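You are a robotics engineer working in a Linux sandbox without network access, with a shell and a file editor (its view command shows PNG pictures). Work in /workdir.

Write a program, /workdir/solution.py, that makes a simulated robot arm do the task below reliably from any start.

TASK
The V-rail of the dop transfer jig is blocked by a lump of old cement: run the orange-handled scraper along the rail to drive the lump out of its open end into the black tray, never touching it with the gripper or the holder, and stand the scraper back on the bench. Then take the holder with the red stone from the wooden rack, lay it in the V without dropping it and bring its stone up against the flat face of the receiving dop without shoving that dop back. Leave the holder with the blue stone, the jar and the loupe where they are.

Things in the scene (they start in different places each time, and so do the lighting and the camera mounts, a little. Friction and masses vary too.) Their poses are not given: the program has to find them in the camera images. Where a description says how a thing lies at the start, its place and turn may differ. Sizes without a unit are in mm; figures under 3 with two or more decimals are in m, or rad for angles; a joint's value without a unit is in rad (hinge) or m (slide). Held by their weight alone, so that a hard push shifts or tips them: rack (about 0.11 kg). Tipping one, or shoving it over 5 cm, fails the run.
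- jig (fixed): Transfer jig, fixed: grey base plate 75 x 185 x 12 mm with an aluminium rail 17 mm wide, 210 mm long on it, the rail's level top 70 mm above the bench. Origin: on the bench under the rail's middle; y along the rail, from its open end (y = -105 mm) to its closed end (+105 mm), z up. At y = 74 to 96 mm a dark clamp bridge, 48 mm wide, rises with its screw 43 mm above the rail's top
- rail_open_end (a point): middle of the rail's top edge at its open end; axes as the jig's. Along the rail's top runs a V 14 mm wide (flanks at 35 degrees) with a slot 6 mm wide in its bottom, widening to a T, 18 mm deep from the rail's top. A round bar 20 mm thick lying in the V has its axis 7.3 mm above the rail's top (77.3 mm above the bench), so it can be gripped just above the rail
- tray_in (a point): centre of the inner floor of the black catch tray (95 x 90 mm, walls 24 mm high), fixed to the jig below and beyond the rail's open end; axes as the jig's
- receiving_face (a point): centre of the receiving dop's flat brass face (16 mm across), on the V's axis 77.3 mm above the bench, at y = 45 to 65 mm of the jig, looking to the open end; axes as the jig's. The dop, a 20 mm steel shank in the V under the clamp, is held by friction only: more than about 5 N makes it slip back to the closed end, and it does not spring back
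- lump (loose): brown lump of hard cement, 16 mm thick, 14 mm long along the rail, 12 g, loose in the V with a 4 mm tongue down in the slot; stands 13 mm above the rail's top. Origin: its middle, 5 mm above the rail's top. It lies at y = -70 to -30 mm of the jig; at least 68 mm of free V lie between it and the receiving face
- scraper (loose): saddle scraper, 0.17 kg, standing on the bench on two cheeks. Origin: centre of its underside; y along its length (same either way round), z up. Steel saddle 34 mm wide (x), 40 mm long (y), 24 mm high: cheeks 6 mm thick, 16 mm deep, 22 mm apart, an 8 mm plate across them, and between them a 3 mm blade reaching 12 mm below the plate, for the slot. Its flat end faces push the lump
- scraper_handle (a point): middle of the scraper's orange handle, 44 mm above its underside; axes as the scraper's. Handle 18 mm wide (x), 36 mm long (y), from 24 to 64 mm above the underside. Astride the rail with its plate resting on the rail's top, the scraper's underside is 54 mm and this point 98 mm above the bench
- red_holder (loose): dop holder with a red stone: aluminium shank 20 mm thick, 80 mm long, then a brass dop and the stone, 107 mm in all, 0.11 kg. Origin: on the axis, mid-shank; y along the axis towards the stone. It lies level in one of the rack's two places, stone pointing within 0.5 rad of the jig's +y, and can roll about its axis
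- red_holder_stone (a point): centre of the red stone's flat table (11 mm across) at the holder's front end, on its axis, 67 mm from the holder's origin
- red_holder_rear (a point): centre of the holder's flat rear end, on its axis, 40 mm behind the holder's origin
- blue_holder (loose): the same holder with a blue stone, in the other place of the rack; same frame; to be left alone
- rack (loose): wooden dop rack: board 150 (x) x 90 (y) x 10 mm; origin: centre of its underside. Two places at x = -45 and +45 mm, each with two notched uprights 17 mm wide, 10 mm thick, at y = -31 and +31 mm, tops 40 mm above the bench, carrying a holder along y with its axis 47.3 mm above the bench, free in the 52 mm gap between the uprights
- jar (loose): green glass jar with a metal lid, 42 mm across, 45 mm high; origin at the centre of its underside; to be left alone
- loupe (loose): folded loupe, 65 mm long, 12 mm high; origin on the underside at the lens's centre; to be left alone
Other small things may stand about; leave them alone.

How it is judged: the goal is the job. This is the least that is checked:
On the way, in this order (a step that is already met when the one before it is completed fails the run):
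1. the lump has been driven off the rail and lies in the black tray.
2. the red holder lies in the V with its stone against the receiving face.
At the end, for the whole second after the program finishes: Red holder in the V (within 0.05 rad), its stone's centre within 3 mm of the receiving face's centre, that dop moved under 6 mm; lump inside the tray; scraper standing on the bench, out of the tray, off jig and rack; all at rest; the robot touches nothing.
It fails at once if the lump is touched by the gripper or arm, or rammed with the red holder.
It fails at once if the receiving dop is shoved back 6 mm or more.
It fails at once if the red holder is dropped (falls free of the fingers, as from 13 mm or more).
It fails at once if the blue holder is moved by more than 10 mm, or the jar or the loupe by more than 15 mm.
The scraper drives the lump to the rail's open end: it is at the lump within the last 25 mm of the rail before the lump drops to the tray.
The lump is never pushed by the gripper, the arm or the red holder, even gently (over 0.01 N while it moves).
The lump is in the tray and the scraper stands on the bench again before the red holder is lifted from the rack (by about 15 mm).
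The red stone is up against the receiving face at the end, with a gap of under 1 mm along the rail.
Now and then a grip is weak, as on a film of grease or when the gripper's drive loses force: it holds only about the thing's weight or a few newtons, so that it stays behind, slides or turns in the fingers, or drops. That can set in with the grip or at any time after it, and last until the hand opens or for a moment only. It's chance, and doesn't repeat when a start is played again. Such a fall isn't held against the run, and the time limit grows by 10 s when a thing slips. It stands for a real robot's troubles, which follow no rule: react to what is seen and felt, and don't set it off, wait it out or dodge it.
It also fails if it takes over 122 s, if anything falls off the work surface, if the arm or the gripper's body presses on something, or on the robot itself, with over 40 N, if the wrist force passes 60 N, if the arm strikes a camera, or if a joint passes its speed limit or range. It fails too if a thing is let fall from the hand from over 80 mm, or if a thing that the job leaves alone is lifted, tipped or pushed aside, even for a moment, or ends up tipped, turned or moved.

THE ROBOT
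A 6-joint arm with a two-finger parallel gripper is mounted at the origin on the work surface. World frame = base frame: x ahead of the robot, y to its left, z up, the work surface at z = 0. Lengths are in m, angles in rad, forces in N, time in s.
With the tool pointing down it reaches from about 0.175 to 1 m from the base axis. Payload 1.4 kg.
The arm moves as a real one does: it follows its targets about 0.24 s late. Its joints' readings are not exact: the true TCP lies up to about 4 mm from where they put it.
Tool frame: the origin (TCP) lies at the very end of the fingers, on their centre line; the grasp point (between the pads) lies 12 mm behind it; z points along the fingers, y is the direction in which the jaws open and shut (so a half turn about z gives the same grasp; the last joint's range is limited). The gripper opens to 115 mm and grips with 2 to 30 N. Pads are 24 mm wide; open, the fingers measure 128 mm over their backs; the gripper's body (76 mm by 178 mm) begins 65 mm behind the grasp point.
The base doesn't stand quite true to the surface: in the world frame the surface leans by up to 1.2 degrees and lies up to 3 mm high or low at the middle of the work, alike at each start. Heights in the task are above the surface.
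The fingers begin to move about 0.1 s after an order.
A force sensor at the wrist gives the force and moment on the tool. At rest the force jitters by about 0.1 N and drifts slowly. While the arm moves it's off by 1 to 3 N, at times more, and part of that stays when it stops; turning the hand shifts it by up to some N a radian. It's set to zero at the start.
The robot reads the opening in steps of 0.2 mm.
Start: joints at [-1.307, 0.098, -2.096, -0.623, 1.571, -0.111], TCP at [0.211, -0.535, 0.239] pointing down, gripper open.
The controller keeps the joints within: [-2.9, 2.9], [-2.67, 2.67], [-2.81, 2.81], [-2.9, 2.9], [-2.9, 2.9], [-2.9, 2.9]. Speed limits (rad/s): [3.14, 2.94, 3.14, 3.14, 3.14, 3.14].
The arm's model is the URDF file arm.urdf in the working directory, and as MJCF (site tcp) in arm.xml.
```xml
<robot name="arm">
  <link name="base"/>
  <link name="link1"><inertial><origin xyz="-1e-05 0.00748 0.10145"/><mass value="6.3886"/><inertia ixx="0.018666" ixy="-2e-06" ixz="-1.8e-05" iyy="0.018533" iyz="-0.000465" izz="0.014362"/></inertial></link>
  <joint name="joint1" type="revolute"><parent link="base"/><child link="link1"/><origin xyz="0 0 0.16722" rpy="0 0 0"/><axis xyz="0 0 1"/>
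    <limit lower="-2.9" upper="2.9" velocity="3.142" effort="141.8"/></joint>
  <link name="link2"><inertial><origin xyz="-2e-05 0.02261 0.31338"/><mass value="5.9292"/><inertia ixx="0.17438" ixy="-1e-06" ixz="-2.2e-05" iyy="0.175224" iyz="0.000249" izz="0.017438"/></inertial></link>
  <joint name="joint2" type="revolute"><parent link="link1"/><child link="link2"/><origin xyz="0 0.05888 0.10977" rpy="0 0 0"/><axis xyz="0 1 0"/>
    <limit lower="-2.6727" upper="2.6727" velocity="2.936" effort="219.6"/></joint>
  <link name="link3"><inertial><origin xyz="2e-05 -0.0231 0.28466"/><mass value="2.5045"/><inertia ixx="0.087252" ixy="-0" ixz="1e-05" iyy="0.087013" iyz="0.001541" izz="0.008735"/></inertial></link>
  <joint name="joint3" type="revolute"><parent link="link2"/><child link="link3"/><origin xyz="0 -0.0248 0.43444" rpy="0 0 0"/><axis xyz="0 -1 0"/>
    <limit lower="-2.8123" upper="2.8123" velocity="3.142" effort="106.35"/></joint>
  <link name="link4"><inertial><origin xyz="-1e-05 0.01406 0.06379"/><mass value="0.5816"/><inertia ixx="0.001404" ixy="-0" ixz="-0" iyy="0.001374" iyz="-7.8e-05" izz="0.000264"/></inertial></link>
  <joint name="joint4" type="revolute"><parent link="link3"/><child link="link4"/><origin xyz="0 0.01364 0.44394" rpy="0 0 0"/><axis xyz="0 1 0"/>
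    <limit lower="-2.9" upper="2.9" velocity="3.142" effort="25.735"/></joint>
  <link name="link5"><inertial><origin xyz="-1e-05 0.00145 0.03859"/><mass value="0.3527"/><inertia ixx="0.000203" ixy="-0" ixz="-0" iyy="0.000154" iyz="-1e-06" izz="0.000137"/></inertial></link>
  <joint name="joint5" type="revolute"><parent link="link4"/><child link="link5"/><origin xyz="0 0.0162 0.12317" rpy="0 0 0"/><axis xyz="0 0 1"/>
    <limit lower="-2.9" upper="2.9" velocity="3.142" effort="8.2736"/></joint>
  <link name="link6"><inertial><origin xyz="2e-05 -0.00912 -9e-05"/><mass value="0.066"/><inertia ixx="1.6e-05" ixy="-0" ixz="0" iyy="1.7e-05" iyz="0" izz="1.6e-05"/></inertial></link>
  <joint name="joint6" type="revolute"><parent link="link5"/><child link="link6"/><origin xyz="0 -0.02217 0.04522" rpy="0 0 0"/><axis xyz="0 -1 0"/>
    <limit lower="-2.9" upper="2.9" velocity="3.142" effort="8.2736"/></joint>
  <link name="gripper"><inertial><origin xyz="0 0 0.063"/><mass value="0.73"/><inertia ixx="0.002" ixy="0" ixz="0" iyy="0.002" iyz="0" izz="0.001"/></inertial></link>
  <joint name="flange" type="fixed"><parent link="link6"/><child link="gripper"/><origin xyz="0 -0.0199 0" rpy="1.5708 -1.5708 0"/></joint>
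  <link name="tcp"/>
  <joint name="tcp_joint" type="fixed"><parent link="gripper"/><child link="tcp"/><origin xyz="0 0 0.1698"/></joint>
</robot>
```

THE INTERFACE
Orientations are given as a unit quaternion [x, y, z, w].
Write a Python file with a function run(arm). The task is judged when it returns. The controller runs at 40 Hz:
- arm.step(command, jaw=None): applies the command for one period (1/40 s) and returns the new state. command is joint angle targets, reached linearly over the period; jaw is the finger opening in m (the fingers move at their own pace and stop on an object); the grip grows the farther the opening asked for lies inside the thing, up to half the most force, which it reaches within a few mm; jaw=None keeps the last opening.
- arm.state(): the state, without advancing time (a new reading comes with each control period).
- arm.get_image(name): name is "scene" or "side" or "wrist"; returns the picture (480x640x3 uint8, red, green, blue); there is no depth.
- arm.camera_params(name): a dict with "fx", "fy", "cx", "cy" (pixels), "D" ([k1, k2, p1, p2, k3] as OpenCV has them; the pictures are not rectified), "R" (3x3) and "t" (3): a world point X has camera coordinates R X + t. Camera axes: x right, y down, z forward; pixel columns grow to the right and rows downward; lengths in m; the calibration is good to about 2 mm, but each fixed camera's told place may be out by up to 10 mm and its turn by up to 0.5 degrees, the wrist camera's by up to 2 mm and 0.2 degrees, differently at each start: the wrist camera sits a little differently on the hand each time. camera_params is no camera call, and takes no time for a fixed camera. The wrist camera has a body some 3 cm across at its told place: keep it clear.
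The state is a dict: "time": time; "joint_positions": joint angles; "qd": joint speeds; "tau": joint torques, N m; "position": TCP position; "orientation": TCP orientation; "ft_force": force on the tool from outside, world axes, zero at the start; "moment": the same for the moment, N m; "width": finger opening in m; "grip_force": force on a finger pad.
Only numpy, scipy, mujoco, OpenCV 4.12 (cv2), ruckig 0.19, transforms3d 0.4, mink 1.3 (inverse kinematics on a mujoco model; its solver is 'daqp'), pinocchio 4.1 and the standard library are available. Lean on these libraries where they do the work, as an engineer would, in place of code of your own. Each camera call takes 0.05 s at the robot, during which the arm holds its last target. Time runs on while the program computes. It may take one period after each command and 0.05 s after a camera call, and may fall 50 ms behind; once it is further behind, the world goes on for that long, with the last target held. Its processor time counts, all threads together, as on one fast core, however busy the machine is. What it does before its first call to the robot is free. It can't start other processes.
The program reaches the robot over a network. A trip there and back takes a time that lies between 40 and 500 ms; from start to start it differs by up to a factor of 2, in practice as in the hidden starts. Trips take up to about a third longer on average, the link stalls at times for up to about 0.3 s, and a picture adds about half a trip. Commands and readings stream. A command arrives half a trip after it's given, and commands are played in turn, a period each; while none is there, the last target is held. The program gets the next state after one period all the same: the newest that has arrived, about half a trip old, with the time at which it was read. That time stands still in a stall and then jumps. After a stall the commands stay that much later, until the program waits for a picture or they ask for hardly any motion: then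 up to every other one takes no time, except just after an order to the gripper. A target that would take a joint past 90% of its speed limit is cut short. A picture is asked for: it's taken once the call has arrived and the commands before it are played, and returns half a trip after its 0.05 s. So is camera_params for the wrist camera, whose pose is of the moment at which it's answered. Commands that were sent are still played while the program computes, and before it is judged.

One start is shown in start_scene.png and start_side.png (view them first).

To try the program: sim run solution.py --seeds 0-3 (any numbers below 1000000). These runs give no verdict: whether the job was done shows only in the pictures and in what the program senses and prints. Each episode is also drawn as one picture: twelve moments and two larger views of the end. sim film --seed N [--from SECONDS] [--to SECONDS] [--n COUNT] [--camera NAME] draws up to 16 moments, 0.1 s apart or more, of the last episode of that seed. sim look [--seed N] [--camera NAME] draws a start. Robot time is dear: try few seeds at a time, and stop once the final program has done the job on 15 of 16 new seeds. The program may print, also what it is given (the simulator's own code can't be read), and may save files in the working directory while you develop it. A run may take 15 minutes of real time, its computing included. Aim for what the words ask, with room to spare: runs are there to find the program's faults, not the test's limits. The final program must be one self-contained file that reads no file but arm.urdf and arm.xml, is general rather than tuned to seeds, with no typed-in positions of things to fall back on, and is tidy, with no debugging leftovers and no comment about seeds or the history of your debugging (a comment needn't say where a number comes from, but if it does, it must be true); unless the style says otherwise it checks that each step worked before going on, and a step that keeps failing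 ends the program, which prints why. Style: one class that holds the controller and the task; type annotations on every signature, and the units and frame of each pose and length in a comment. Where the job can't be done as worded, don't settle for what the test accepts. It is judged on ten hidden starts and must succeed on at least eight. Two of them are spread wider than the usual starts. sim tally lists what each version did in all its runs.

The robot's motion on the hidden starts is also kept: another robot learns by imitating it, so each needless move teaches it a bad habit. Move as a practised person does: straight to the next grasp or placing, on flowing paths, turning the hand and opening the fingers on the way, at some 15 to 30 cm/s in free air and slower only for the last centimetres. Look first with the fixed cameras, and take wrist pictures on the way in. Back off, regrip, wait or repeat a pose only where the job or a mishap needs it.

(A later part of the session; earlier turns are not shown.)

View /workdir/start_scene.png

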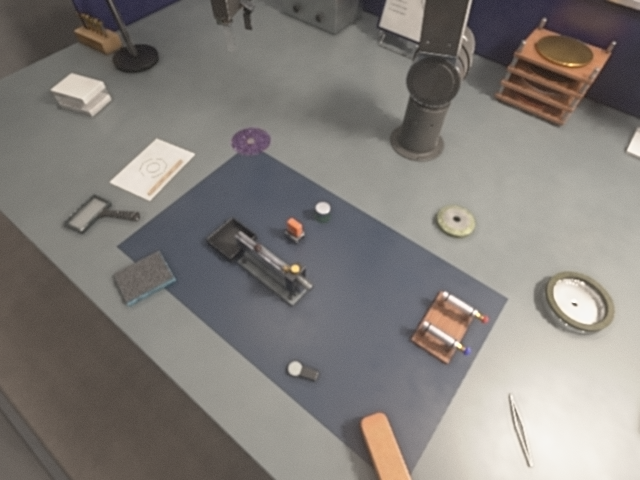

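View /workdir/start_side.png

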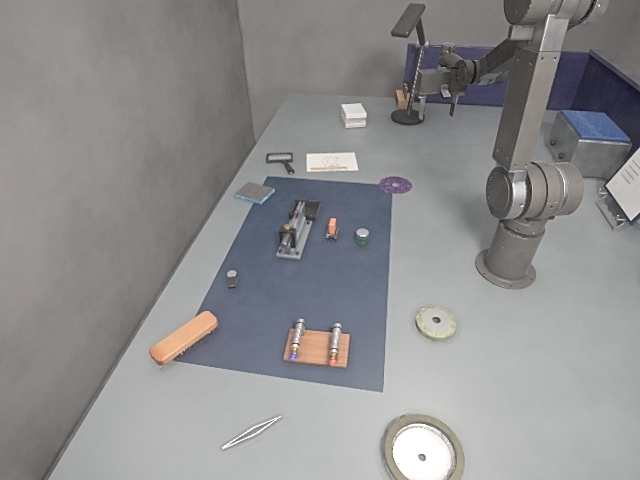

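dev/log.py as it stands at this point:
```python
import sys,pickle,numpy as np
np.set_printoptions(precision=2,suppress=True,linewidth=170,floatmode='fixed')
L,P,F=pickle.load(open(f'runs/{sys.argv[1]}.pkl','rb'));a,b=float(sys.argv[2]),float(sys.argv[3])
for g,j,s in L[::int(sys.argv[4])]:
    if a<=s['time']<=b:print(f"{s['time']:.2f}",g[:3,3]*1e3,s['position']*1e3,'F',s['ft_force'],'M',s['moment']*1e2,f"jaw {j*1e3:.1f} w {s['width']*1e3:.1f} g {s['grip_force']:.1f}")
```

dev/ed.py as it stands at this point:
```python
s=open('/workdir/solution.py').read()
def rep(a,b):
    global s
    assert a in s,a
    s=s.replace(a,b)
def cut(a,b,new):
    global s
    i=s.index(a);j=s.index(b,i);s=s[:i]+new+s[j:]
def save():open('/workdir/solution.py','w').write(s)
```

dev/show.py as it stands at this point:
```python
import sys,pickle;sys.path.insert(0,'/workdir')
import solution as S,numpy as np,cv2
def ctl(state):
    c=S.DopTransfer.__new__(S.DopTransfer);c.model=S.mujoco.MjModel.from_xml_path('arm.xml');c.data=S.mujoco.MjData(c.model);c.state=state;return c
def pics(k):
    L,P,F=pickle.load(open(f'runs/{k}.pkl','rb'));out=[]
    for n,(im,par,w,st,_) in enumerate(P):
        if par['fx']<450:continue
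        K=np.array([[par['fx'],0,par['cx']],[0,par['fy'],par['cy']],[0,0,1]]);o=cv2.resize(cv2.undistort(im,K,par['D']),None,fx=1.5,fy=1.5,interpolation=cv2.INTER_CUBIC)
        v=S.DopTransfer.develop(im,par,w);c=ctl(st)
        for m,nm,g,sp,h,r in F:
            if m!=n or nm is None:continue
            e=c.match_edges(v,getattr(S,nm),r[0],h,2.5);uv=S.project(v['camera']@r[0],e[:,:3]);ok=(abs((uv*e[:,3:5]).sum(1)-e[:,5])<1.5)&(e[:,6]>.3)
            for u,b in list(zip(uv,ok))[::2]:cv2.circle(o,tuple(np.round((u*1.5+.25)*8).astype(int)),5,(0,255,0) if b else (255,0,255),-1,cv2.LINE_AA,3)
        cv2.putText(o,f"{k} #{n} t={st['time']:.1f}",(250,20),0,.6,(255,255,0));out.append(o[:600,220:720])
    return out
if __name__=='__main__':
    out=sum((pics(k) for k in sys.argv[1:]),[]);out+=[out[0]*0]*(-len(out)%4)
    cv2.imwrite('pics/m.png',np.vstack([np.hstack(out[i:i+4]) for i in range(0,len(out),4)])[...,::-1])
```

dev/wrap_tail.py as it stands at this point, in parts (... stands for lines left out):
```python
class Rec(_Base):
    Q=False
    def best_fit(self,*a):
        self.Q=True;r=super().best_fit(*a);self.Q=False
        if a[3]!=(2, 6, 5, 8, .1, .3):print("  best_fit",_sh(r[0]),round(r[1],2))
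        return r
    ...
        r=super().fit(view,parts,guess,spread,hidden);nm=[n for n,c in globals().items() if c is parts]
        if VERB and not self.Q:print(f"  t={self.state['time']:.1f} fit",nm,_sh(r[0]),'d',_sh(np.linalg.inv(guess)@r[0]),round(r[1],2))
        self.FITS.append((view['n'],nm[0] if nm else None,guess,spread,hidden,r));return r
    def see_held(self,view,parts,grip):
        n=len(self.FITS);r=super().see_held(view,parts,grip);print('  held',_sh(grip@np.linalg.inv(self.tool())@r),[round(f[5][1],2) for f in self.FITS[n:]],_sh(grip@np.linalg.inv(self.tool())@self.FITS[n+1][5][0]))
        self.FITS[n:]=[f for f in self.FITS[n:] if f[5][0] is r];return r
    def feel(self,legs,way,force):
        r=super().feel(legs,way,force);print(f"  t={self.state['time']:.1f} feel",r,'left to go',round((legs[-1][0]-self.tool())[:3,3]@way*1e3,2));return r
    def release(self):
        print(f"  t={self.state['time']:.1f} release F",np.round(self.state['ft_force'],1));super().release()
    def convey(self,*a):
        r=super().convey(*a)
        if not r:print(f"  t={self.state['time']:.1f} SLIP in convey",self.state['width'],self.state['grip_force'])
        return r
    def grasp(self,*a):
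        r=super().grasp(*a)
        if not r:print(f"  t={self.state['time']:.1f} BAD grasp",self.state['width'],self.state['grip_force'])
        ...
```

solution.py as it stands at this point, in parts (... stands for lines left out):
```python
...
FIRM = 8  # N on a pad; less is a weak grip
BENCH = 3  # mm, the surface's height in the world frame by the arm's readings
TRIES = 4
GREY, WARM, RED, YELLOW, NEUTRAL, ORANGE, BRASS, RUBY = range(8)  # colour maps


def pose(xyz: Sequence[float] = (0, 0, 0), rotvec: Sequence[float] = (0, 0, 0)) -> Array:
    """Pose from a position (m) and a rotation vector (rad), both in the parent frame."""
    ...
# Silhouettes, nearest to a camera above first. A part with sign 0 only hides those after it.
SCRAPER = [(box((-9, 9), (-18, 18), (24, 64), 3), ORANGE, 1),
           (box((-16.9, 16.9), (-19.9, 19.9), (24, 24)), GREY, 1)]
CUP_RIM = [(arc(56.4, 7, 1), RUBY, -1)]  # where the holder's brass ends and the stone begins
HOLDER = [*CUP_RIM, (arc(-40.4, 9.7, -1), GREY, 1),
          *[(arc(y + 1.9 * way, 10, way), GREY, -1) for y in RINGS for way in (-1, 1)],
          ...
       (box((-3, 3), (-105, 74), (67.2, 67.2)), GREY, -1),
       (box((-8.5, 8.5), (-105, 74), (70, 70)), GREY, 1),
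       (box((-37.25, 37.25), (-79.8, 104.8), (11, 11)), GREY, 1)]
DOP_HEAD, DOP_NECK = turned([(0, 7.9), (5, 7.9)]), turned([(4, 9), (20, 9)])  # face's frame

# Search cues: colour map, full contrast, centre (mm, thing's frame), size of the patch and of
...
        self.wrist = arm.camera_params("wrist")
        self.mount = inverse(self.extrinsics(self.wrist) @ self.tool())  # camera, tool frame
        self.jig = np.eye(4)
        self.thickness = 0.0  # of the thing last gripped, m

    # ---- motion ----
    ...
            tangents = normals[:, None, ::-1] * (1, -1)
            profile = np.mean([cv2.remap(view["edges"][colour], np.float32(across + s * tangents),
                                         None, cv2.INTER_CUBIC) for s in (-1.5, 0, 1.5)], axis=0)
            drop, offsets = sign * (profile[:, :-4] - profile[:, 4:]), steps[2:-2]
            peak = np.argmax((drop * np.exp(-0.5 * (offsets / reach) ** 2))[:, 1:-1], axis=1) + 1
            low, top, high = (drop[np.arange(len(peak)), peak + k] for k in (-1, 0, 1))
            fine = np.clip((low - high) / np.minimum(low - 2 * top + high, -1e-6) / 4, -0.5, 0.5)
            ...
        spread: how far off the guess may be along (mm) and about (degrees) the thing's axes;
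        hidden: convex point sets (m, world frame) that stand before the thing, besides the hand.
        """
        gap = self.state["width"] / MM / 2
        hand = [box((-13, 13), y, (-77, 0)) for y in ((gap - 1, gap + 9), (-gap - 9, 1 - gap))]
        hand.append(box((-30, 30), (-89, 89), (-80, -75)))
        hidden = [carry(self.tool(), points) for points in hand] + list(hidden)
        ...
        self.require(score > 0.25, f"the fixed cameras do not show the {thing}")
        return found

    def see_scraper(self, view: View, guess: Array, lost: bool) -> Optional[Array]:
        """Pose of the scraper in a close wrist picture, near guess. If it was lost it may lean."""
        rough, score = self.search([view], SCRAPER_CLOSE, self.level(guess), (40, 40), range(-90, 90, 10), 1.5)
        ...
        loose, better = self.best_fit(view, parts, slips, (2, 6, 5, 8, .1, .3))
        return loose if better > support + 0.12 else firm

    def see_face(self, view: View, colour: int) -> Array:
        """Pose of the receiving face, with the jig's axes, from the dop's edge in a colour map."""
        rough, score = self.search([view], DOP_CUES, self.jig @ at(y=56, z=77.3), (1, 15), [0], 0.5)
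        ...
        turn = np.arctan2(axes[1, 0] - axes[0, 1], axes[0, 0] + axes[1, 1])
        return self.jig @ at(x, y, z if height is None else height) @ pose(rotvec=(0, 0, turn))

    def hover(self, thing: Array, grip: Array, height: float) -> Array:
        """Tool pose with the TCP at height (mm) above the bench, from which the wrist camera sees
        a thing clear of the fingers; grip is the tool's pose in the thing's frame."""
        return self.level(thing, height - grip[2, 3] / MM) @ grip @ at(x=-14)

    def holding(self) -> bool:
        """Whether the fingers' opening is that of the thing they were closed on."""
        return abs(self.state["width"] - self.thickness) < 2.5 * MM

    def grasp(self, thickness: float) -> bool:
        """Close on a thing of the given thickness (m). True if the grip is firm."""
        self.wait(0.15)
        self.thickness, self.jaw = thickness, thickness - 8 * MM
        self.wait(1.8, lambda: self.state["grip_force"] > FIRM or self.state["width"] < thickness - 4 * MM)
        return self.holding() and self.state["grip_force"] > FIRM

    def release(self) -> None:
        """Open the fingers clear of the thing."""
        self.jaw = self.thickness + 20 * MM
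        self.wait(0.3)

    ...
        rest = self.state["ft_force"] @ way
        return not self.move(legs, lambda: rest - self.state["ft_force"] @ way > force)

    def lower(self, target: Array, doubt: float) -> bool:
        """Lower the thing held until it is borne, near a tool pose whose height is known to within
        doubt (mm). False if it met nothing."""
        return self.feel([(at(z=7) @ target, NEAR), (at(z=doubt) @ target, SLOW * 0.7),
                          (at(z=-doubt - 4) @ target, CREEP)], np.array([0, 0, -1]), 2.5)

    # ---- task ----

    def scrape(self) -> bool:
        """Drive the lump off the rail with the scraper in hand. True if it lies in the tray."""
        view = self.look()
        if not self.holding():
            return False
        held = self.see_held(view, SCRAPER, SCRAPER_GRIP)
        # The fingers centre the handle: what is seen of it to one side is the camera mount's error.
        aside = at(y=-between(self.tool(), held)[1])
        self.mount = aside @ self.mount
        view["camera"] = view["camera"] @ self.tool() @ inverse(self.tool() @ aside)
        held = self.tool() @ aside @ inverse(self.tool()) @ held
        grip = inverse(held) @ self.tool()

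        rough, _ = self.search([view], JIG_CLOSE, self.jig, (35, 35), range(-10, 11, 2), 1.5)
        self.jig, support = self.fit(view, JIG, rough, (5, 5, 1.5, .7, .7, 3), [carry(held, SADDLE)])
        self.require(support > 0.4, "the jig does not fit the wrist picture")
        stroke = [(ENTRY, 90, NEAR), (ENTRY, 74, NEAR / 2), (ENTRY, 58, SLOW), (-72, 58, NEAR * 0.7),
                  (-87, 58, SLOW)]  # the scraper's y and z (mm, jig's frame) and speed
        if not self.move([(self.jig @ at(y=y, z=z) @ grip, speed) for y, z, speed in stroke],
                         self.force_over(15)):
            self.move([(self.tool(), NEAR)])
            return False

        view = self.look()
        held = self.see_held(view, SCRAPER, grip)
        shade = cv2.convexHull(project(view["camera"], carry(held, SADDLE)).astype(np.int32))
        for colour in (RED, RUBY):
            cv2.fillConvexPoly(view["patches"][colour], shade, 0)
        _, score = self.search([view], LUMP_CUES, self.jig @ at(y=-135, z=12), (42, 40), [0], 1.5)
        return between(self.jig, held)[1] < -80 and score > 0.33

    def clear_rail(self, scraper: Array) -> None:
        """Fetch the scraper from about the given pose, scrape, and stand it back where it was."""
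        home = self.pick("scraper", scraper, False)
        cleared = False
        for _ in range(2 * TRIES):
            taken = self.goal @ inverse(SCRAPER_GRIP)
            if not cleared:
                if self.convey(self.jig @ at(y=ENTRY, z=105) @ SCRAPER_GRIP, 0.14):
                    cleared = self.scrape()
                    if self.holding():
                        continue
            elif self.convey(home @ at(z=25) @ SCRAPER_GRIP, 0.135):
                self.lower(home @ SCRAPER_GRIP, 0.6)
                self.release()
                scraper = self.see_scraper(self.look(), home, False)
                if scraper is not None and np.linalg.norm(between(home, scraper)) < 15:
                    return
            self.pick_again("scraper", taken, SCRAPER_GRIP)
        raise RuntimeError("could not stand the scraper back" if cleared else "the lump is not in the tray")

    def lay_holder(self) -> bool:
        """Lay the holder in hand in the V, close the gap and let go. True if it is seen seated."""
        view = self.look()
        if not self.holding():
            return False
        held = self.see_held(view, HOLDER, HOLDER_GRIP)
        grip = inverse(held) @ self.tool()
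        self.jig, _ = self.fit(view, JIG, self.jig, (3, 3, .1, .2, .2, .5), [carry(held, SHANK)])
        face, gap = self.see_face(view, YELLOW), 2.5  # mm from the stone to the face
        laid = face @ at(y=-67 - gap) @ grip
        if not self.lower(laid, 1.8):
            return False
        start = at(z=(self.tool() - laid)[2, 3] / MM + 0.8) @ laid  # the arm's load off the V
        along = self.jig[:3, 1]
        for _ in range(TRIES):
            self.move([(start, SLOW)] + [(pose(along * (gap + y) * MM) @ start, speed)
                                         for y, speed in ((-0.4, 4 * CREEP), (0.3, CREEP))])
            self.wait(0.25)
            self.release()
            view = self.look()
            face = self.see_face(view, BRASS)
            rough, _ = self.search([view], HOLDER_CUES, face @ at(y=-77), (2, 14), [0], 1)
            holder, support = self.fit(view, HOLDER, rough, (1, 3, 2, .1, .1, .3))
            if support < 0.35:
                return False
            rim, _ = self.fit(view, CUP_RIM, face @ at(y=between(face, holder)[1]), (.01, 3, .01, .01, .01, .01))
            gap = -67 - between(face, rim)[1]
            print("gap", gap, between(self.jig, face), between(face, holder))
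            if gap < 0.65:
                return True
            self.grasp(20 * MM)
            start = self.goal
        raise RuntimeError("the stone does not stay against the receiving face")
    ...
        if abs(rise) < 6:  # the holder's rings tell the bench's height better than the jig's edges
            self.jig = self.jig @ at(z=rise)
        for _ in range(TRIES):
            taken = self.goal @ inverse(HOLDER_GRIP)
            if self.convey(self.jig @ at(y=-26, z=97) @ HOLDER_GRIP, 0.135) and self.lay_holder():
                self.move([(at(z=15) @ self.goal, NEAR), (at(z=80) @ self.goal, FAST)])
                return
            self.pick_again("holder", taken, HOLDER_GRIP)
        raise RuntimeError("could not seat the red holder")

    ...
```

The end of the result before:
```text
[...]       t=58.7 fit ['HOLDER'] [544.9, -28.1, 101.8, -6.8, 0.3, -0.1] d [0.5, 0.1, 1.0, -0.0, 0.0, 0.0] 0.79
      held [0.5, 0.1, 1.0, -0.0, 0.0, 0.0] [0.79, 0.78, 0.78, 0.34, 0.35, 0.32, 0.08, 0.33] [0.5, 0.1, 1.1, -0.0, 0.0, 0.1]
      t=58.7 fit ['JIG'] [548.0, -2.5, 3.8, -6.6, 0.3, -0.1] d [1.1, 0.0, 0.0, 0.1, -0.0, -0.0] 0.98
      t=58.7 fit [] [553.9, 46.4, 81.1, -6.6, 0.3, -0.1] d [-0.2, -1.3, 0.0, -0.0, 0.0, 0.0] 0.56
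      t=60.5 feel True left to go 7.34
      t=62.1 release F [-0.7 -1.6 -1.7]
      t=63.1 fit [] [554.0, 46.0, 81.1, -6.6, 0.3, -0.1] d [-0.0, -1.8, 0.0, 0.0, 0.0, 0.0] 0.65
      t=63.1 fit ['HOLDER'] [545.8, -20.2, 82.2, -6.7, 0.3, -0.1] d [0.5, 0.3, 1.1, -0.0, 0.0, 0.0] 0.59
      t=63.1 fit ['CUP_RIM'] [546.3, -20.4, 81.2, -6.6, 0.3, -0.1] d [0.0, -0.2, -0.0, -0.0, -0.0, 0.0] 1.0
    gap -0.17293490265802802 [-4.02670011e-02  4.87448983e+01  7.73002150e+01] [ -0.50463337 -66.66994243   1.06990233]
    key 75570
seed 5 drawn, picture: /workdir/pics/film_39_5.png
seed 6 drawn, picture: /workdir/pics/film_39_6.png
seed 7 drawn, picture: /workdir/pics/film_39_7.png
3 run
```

```bash
cd /workdir; python - <<'E'
import pickle,cv2,numpy as np
o=[]
for k,ns in(('47407',(3,4)),('49039',(3,4)),('75570',(3,4,5,6))):
    L,P,F=pickle.load(open(f'runs/{k}.pkl','rb'));o+=[P[n][0][:,80:560] for n in ns]
cv2.imwrite('pics/m.png',np.vstack([np.hstack(o[:4]),np.hstack(o[4:])])[...,::-1])
E
python dev/log.py 75570 37 39.2 4
```

View /workdir/pics/m.png

```text
37.09 [ 490.67 -368.66   44.41] [ 490.39 -368.40   45.32] F [ 0.13 -0.60  0.15] M [-1.08  0.91 -0.64] jaw 10.0 w 32.0 g 0.0
37.19 [ 490.67 -368.66   44.41] [ 490.33 -368.35   44.54] F [ 0.26 -0.37  0.02] M [-0.55 -0.01  0.45] jaw 10.0 w 32.0 g 0.0
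37.26 [ 490.67 -368.66   44.41] [ 490.35 -368.37   44.36] F [ 0.21 -0.33 -0.08] M [-1.81  0.38 -0.67] jaw 10.0 w 32.0 g 0.0
37.38 [ 490.67 -368.66   44.41] [ 490.56 -368.56   44.49] F [ 0.11 -0.24 -0.11] M [ 0.06 -0.48  1.23] jaw 10.0 w 32.0 g 0.0
37.49 [ 490.67 -368.66   44.41] [ 490.66 -368.66   44.56] F [ 0.08 -0.20  0.01] M [ 0.16  0.20 -1.14] jaw 10.0 w 31.5 g 0.0
37.60 [ 490.67 -368.66   44.41] [ 490.66 -368.67   44.51] F [ 0.14 -0.61 -0.17] M [-4.37 -6.36 -0.27] jaw 10.0 w 18.5 g 0.3
37.64 [ 490.67 -368.66   44.44] [ 490.70 -368.72   44.55] F [-0.34 -0.04  0.37] M [ 3.09  4.84 -0.34] jaw 10.0 w 17.9 g 14.9
37.78 [ 490.67 -368.66   45.40] [ 490.72 -368.75   44.55] F [0.51 0.42 1.36] M [ 7.70  0.27 -0.23] jaw 10.0 w 17.9 g 15.0
37.89 [ 490.67 -368.66   46.69] [ 490.71 -368.74   44.51] F [-0.02 -0.35  0.35] M [-0.34 -1.48  0.51] jaw 10.0 w 17.9 g 4.9
37.99 [ 490.67 -368.66   48.06] [ 490.71 -368.74   44.48] F [ 0.07 -0.36  0.28] M [-1.12 -1.94  0.20] jaw 10.0 w 17.9 g 4.8
38.09 [ 490.67 -368.66   52.96] [ 490.72 -368.74   44.47] F [-0.01 -0.20  0.34] M [-0.86 -2.31 -0.20] jaw 10.0 w 17.9 g 4.8
38.19 [ 490.67 -368.66   56.17] [ 490.71 -368.74   44.47] F [ 0.08 -0.17  0.38] M [-0.08 -2.48  0.18] jaw 10.0 w 17.9 g 4.8
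38.28 [ 490.67 -368.66   53.25] [ 490.69 -368.72   44.46] F [ 0.46 -0.39  0.30] M [-4.71 -9.29 -0.24] jaw 10.0 w 17.9 g 4.8
38.39 [ 490.67 -368.66   47.25] [ 490.43 -368.47   44.73] F [ 0.33 -0.36 -0.56] M [-1.70 -5.64  0.62] jaw 10.0 w 17.9 g 4.8
38.49 [ 490.67 -368.66   44.30] [ 490.51 -368.56   46.14] F [-0.18 -0.25 -0.83] M [-0.10  2.68 -0.62] jaw 10.0 w 17.9 g 4.8
38.60 [ 490.67 -368.66   43.77] [ 490.62 -368.66   48.74] F [ 0.16 -0.20 -0.74] M [2.16 3.37 0.33] jaw 10.0 w 17.9 g 4.8
38.67 [ 490.67 -368.66   44.23] [ 490.84 -368.86   51.49] F [ 0.30 -0.28 -0.20] M [1.78 3.89 0.93] jaw 10.0 w 17.9 g 4.8
38.80 [ 490.67 -368.66   44.41] [ 491.34 -369.32   54.60] F [ 0.19 -0.40  0.18] M [-0.42  1.60 -0.32] jaw 10.0 w 17.9 g 4.8
38.89 [ 490.67 -368.66   44.41] [ 491.36 -369.34   53.52] F [-0.44  0.09  0.65] M [1.34 5.38 0.88] jaw 38.0 w 17.9 g 4.8
38.98 [ 490.67 -368.66   44.41] [ 491.22 -369.20   50.52] F [ 0.20 -0.36  0.29] M [ -4.02 -10.27  -0.73] jaw 38.0 w 17.9 g 4.8
39.06 [ 490.67 -368.66   44.41] [ 490.77 -368.77   47.04] F [ 0.78 -0.30  0.27] M [-2.59 -8.58 -0.16] jaw 38.0 w 17.9 g 4.8
39.20 [ 490.68 -368.63   44.60] [ 490.45 -368.47   44.39] F [ 0.17 -0.38  0.59] M [-3.09 -8.61 -0.00] jaw 46.0 w 17.9 g 4.8
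```

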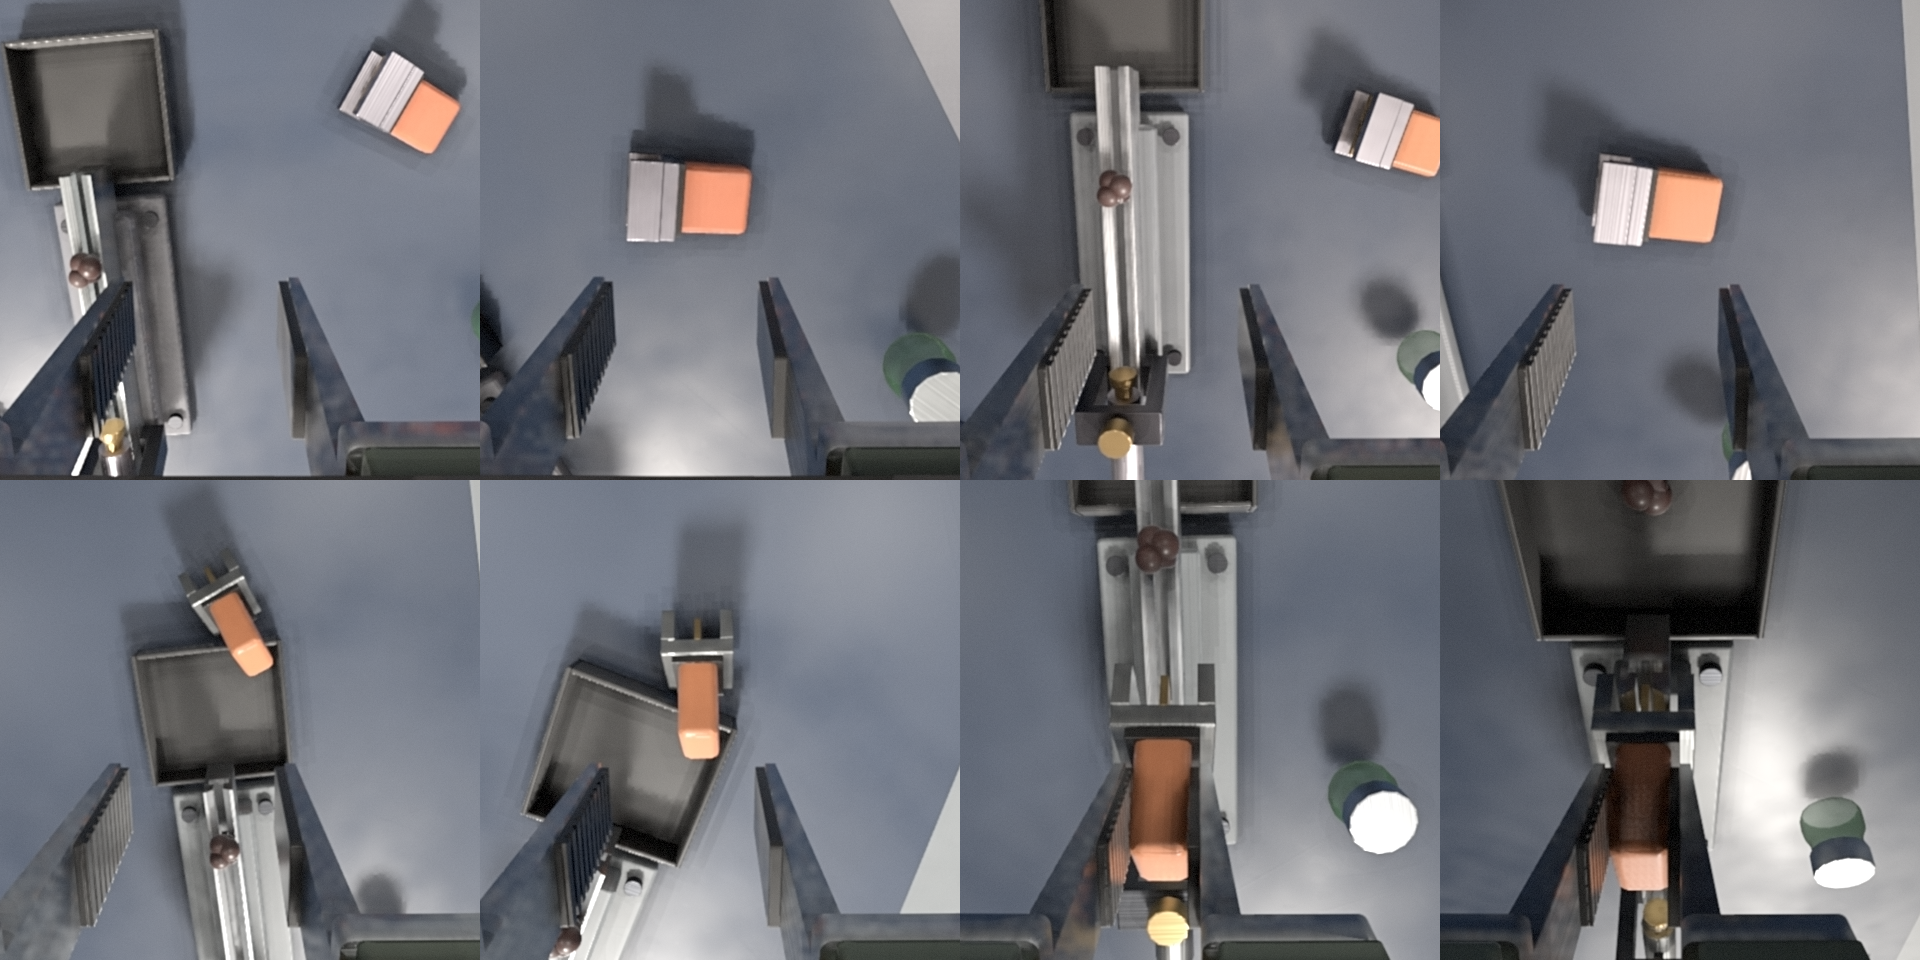

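```bash
cd /workdir; python - <<'E'
import sys;sys.path.insert(0,'dev')
from ed import *
rep("CUP_RIM = [","SCRAPER_FALLEN = [SCRAPER[0], (box((-17, 17), (-20, 20), (0, 24)), GREY, EITHER)]\nCUP_RIM = [")
rep("  # colour maps\n","  # colour maps\nEITHER = 2  # contrast sign of a part that may be lighter or darker than its ground\n")
rep("            drop, offsets = sign * (profile[:, :-4] - profile[:, 4:]), steps[2:-2]\n","            drop, offsets = profile[:, :-4] - profile[:, 4:], steps[2:-2]\n            drop = 2 * abs(drop) if sign == EITHER else sign * drop\n")
cut("    def see_scraper","    def see_held",'''    def see_scraper(self, view: View, guess: Array) -> Optional[Array]:
        """Pose of the scraper standing near the pose guess, in a close wrist picture."""
        rough, score = self.search([view], SCRAPER_CLOSE, self.level(guess), (40, 40), range(-90, 90, 10), 1.5)
        found, support = self.fit(view, SCRAPER, rough, (5, 5, 1.5, .5, .5, 8))
        return found if score > 0.4 and support > 0.62 else None

    def see_holder(self, view: View, guess: Array) -> Optional[Array]:
        """Pose of the red holder lying level near the pose guess, in a close wrist picture."""
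        rough, score = self.search([view], HOLDER_CUES, self.level(guess), (36, 36), range(-20, 21, 4), 1.5)
        found, support = self.fit(view, HOLDER, rough, (5, 5, 8, .5, .1, 5))
        return found if score > 0.4 and support > 0.5 else None

    def see_fallen_scraper(self, view: View, guess: Array) -> Optional[Array]:
        """Pose of the scraper anywhere in a wrist picture, on any of its faces or leaning."""
        rough, score = self.search([view], SCRAPER_FAR, self.level(guess, -15), (170, 170), [0], 3)
        _, _, blobs, middles = cv2.connectedComponentsWithStats(np.uint8(view["patches"][ORANGE] > 0.5))
        middles = middles[1:][blobs[1:, cv2.CC_STAT_AREA] > 500]
        if score < 0.2 or not len(middles):
            return None
        near = project(view["camera"], (rough @ at(z=50))[None, :3, 3])
        u, v = middles[np.argmin(np.linalg.norm(middles - near, axis=1))]
        rests = [((0, 0, 0), floor) for floor in (0, 12, 54)]  # lean (rotation vector), floor (mm)
        rests += [(lean * axis, 1) for lean in (0.5, 1.0, np.pi / 2) for axis in np.eye(3)[:2]]
        guesses = []
        for (lean, floor), turn in itertools.product(rests, np.radians(range(0, 360, 24))):
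            posture = pose(rotvec=(0, 0, turn)) @ pose(rotvec=lean) @ at(z=-44)  # about the handle
            height = floor * MM - carry(posture, SCRAPER_FALLEN[1][0])[:, 2].min()
            x, y, w = np.linalg.solve((view["camera"] @ self.jig @ pose((0, 0, height)))[:, [0, 1, 3]], (u, v, 1))
            guesses.append(self.jig @ pose((x / w, y / w, height)) @ posture)
        found, support = self.best_fit(view, SCRAPER_FALLEN, guesses, (3, 3, 3, 8, 8, 8))
        return found if support > 0.5 else None

    def see_fallen_holder(self, view: View, guess: Array) -> Optional[Array]:
        """Pose of the red holder anywhere in a wrist picture, level or sloping."""
        rough, score = self.search([view], HOLDER_CUES, self.level(guess, 35), (170, 170), range(0, 360, 10), 3.5)
        if score < 0.45:
            return None
        level = [self.search([view], HOLDER_CUES, self.level(rough, height), (30, 30), range(-9, 10, 3), 1.5)[0]
                 for height in (10, 22, 35, 47.3, 62, 77.3)]
        found, support = self.best_fit(view, HOLDER, level, (5, 5, 2, .5, .1, 5))
        slopes = [pose(rotvec=(slope, 0, 0)) for slope in (-.5, -.25, .25, .5)]
        sloping, better = self.best_fit(view, HOLDER, [a @ b for a in level for b in slopes], (5, 5, 8, 8, .1, 5))
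        if max(support, better) < 0.4:
            return None
        return sloping if better > support + 0.1 else found

''')
cut("    def see_held","    def see_face",'''    def see_held(self, view: View, parts: Sequence[Part]) -> Array:
        """Pose of the thing in the fingers. If it has slid or turned there, self.grip follows."""
        held, support = self.fit(view, parts, self.tool() @ inverse(self.grip), (2, 3, 2, .3, .1, .3))
        slips = [self.tool() @ pose((0, 0, slide * MM), (0, turn, 0)) @ inverse(self.grip)
                 for slide, turn in ((0, 0), (8, 0), (16, 0), (0, .25), (0, -.25), (0, .5), (0, -.5))]
        slipped, better = self.best_fit(view, parts, slips, (2, 6, 5, 8, .1, .3))
        if better > support + 0.12:
            held, self.grip = slipped, inverse(slipped) @ self.tool()
        return held

''')
cut("    def hover(","    def holding(",'''    def hover(self, thing: Array, grip: Array, height: float) -> Array:
        """Tool pose with the TCP at height (mm) above the bench, from which the wrist camera sees
        a thing clear of the fingers; grip is the tool's usual pose in the thing's frame."""
        return self.level(thing, height - grip[2, 3] / MM) @ grip @ at(x=-14)

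    def hand(self, opening: float) -> list[Array]:
        """Boxes (m, tool frame) round the two fingers at an opening (m) and the gripper's body."""
        gap = opening / MM / 2
        return [box((-13, 13), (gap - 1, gap + 8), (-77, 0)), box((-13, 13), (-gap - 8, 1 - gap), (-77, 0)),
                box((-38, 38), (-89, 89), (-140, -77))]

    def fouls_jig(self, tool: Array, opening: float) -> bool:
        """Whether the hand, at a tool pose and an opening (m), or its camera would hit the jig."""
        shapes = self.hand(opening) + [carry(self.mount, box((-20, 20), (-20, 20), (-20, 20)))]
        points = np.vstack([list(itertools.product(*np.linspace(s.min(0), s.max(0), 14).T)) for s in shapes])
        points = carry(inverse(self.jig) @ tool, points)
        return any(np.all((points > s.min(0)) & (points < s.max(0)), axis=1).any() for s in JIG_SOLIDS)

''')
cut('        gap = self.state["width"] / MM / 2\n        hand',"        prior =",'''        hidden = [carry(self.tool(), shape) for shape in self.hand(self.state["width"])] + list(hidden)
''')
rep("(-140, -77))]","(-100, -77))]")
rep("DOP_HEAD, DOP","""JIG_SOLIDS = [box((-26, 26), (72, 98), (0, 115)), box((-10, 10), (-107, 165), (0, 71)),
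              box((-11, 11), (43, 165), (0, 89)), box((-39, 39), (-82, 107), (0, 12))]
DOP_HEAD, DOP""")
rep("        self.thickness = 0.0","        self.home = np.eye(4)  # where the scraper stood at the start\n        self.grip = np.eye(4)  # tool pose in the frame of the thing last gripped\n        self.thickness = 0.0")
cut("    def grasp(","    def feel(",'''    def close(self) -> bool:
        """Close the fingers on the thing between them. True if the grip is firm."""
        self.wait(0.15)
        self.jaw = self.thickness - 8 * MM
        self.wait(1.8, lambda: self.state["grip_force"] > FIRM or self.state["width"] < self.jaw + 4 * MM)
        return self.holding() and self.state["grip_force"] > FIRM

    def release(self) -> None:
        """Open the fingers clear of the thing."""
        self.jaw = self.thickness + 16 * MM
        self.wait(0.3)

    def grasp(self, thing: Array, grip: Array, thickness: float, speed: float) -> bool:
        """Come down on a thing at the given pose, the last 35 mm at speed (m/s), and close on its
        thickness (m); grip is the tool's pose in its frame. True if it is held firmly."""
        self.grip, self.thickness, self.jaw = grip, thickness, thickness + 16 * MM
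        target = thing @ grip
        if not self.move([(target @ at(z=-35), FAST * 0.6), (target, speed)], self.force_over(8)):
            self.move([(self.tool() @ at(z=-2), NEAR)])
        if np.linalg.norm(between(target, self.goal)) < 6 and self.close():
            return True
        self.release()
        return False

    def convey(self, place: Array, height: float) -> bool:
        """Lift the thing held and take it to a pose, the TCP crossing at world height (m) or more.

        False if it slipped: it has then fallen, or has been put back because the grip went weak.
        """
        start = self.goal

        def slipping() -> bool:
            near = np.linalg.norm((self.tool() - start)[:2, 3]) < 15 * MM
            return not self.holding() or (near and self.state["grip_force"] < FIRM)

        if self.move([(at(z=12) @ start, NEAR / 2)] + self.over(place @ self.grip, height), slipping):
            return True
        if self.holding():
            self.move([(at(z=min((self.goal - start)[2, 3] / MM, 15)) @ start, NEAR), (start, NEAR / 2)])
            self.wait(0.2)
        return False

''')
cut("    def feel(","    # ---- task",'''    def lower(self, target: Array, doubt: float) -> bool:
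        """Lower the thing held until it is borne, near a tool pose whose height is known to within
        doubt (mm). False if it met nothing."""
        rest = self.state["ft_force"][2]
        return not self.move([(at(z=7) @ target, NEAR), (at(z=doubt) @ target, SLOW * 0.7),
                              (at(z=-doubt - 4) @ target, CREEP)], lambda: self.state["ft_force"][2] > rest + 2.5)

    def look_for(self, thing: str, guess: Array) -> Array:
        """Pose of the scraper or the holder after it fell near the pose guess."""
        see, grip, middle, lying = ((self.see_fallen_scraper, SCRAPER_GRIP, at(z=30), 0) if thing == "scraper"
                                    else (self.see_fallen_holder, HOLDER_GRIP, at(y=-12), 10))
        height = 200  # mm; a wide look first, then a close one
        for _ in range(TRIES + 1):
            self.move(self.over(self.hover(guess @ middle, grip, height), 0.14))
            found = see(self.look(), guess)
            if found is None:
                views = [self.look("scene"), self.look("side")]
                guess, height = self.survey(views, thing, range(0, 360, 15), lying), 200
            elif height < 200:
                return found
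            else:
                turned_away = thing == "scraper" and self.level(found)[:3, 1] @ self.jig[:3, 1] < 0
                guess, height = found @ pose(rotvec=(0, 0, np.pi * turned_away)), 140
        raise RuntimeError(f"cannot find the {thing}")

    def stand_up(self, scraper: Array) -> None:
        """Stand the scraper, lying or leaning at the given pose, where it stood at the start.

        The hand leans one way to take it and the other way to put it down.
        """
        across = np.argmin(abs(scraper[2, :2]))  # its more level axis, which the jaws close along
        if np.cross((0, 0, 1), scraper[:3, 2]) @ scraper[:3, across] < 0:
            scraper = scraper @ pose(rotvec=(0, 0, np.pi))
        lean, thickness = np.arccos(scraper[2, 2]), (18 * MM, 36 * MM)[across]
        facing = pose(rotvec=(0, 0, np.pi / 2 * (1 + across)))
        grips = [at(z=47) @ facing @ DOWN @ pose(rotvec=(0, -lean * share, 0)) @ at(z=6) for share in (.5, .75, 1)]
        grips = [grip for grip in grips if not self.fouls_jig(scraper @ grip, thickness + 16 * MM)]
        self.require(bool(grips), "the scraper lies where the hand cannot get at it")
        self.jaw = thickness + 16 * MM
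        self.move([(scraper @ grips[0] @ at(z=-90), NEAR * 1.5)])
        if not self.grasp(scraper, grips[0], thickness, SLOW / 2):
            return
        # The hand leans by 1 rad at most; what is left, the scraper's low saddle rights by itself.
        left = max(np.arccos(-self.grip[2, 2]) - 1, 0)
        place = self.home @ pose(rotvec=(0, 0, -np.pi / 2)) @ pose(rotvec=(0, -left, 0)) @ inverse(facing)
        place = at(z=20 * np.sin(left)) @ place
        if self.convey(at(z=25) @ place, 0.15):
            self.lower(place @ self.grip, 4)
            self.release()
            self.move([(self.goal @ at(z=-70), NEAR)])

    def pick(self, thing: str, guess: Array, fallen: bool) -> Array:
        """Find the scraper or the holder near the pose guess and grip it. Returns its pose."""
        see, grip, thickness = ((self.see_scraper, SCRAPER_GRIP, 18 * MM) if thing == "scraper"
                                else (self.see_holder, HOLDER_GRIP, 20 * MM))
        for _ in range(TRIES):
            self.jaw = OPEN
            if fallen:
                found = self.look_for(thing, guess)
            else:
                hover = self.hover(guess, grip, max(between(self.jig, guess @ grip)[2] + 55, 114))
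                far = np.linalg.norm((hover - self.goal)[:2, 3]) > 0.05
                self.move(self.over(hover, 0.15 if far and self.thickness else 0))
                found = see(self.look(), guess)
            if found is None:
                fallen = True
            elif thing == "scraper" and found[2, 2] < np.cos(0.35):
                self.stand_up(found)
                guess = self.goal
            else:
                if thing == "scraper" and (found @ grip)[:3, 0] @ self.goal[:3, 0] < 0:
                    found = found @ pose(rotvec=(0, 0, np.pi))
                shallow = at(z=max(3.5 - between(self.jig, found @ grip)[2], 0)) @ grip  # off the bench
                self.require(not fallen or not self.fouls_jig(found @ shallow, thickness + 16 * MM),
                             f"the {thing} lies where the hand cannot get at it")
                if self.grasp(found, shallow, thickness, SLOW / 2 if fallen else NEAR):
                    return found
                guess = found
        raise RuntimeError(f"could not get hold of the {thing}")

    def pick_again(self, thing: str, taken: Array) -> None:
        """Open the hand and fetch a thing that slipped; taken is the pose it was last lifted from."""
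        self.release()
        here = self.tool() @ inverse(self.grip)
        stayed = np.linalg.norm(between(taken, here)[:2]) < 20
        self.pick(thing, taken if stayed else here, not stayed)

''')
rep("self.see_held(view, SCRAPER, SCRAPER_GRIP)","self.see_held(view, SCRAPER)");rep("self.see_held(view, SCRAPER, grip)","self.see_held(view, SCRAPER)");rep("self.see_held(view, HOLDER, HOLDER_GRIP)","self.see_held(view, HOLDER)")
rep("self.grasp(20 * MM)","self.close()")
cut("        home = self.pick(","        raise RuntimeError(\"could not stand",'''        self.home = scraper
        self.home = self.pick("scraper", scraper, False)
        cleared = False
        for _ in range(2 * TRIES):
            taken = self.goal @ inverse(self.grip)
            if not cleared:
                if self.convey(self.jig @ at(y=ENTRY, z=105), 0.14):
                    cleared = self.scrape()
                    if self.holding():
                        continue
            elif self.convey(self.home @ at(z=25), 0.135):
                self.lower(self.home @ self.grip, 0.6)
                self.release()
                scraper = self.see_scraper(self.look(), self.home)
                if scraper is not None and np.linalg.norm(between(self.home, scraper)) < 15:
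                    return
            self.pick_again("scraper", taken)
''')
rep("self.goal @ inverse(HOLDER_GRIP)","self.goal @ inverse(self.grip)");rep("z=97) @ HOLDER_GRIP, 0.135","z=97), 0.135");rep("taken, HOLDER_GRIP)","taken)")
save()
s=open('dev/wrap_tail.py').read()
i=s.index("    def see_held");j=s.index("    def release")
s=s[:i]+'''    def see_held(self,view,parts):
        n=len(self.FITS);g=self.grip;r=super().see_held(view,parts);print('  held',_sh(g@np.linalg.inv(self.tool())@r),[round(f[5][1],2) for f in self.FITS[n:]],'SLID' if g is not self.grip else '')
        self.FITS[n:]=[f for f in self.FITS[n:] if f[5][0] is r];return r
    def lower(self,t,d):
        r=super().lower(t,d);print(f"  t={self.state['time']:.1f} lower",r,'above predicted',round((self.tool()-t)[2,3]*1e3,2));return r
'''+s[j:]
s=s.replace("self.Q=True;r=super().best_fit(*a);self.Q=False","n=len(self.FITS);self.Q=True;r=super().best_fit(*a);self.Q=False\n        if len(a[2])!=7:self.FITS[n:]=[f for f in self.FITS[n:] if f[5][0] is r[0]]")
open('dev/wrap_tail.py','w').write(s)
E
cat > dev/t8.py <<'E'
import sys,time;sys.path.insert(0,'dev')
from show import *
np.set_printoptions(precision=1,suppress=True,linewidth=200)
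out=[]
for k,ns in(('47407',(3,4)),('49039',(3,4)),('75570',(3,4,8,9))):
    L,P,F=pickle.load(open(f'runs/{k}.pkl','rb'))
    for n in ns:
        v=S.DopTransfer.develop(*P[n][:3]);c=ctl(P[n][3]);c.jig=S.at(550,0,3);bf=c.best_fit;R=[]
        c.best_fit=lambda *a:(R.append(bf(*a)),R[0])[1]
        t=time.process_time();T=c.see_fallen_scraper(v,c.tool()@S.inverse(S.SCRAPER_GRIP));T=R[0][0]
        print(k,n,T[:3,3]*1e3,np.degrees(np.arccos(T[2,2])),T[2,:2],R[0][1],time.process_time()-t)
        o=P[n][0].copy()
        for p,_,_ in S.SCRAPER_FALLEN:
            for q in S.project(v['camera']@T,c.outline(v['camera']@T,p)[0]):cv2.circle(o,q.round().astype(int),0,(0,255,0))
        out.append(o[:,80:560])
cv2.imwrite('pics/m.png',np.vstack([np.hstack(out[:4]),np.hstack(out[4:])])[...,::-1])
E
python dev/t8.py
```

View /workdir/pics/m.png

```text
47407 3 [478.8 -71.8   3.2] 2.406382434299802 [ 0. -0.] 0.5547642030919245 2.304393416
47407 4 [508.8 -96.6  20.1] 98.42216065501783 [-1. -0.] 0.7538173540610428 2.478066845
49039 3 [484.8 -83.7  14.4] 3.8729333915172446 [ 0.1 -0. ] 0.5787522234146719 2.223043185999999
49039 4 [513.4 -92.5  19.8] 97.0582579146041 [-1.  0.] 0.7363095329106281 1.9176400089999994
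75570 3 [ 513.1 -226.6   20.7] 57.93478272971127 [0.  0.8] 0.6759822507356775 1.9864486899999996
75570 4 [ 514.3 -233.3   23.5] 81.24554137241135 [0. 1.] 0.7233020779496091 1.5609827159999998
75570 8 [ 492.  -368.6    2.5] 0.4673730511981296 [-0. -0.] 0.9011513550478712 1.3892765340000004
75570 9 [ 491.5 -364.     2.8] 4.454877891870619 [ 0.  -0.1] 0.7423200065010711 1.3624873740000005
```

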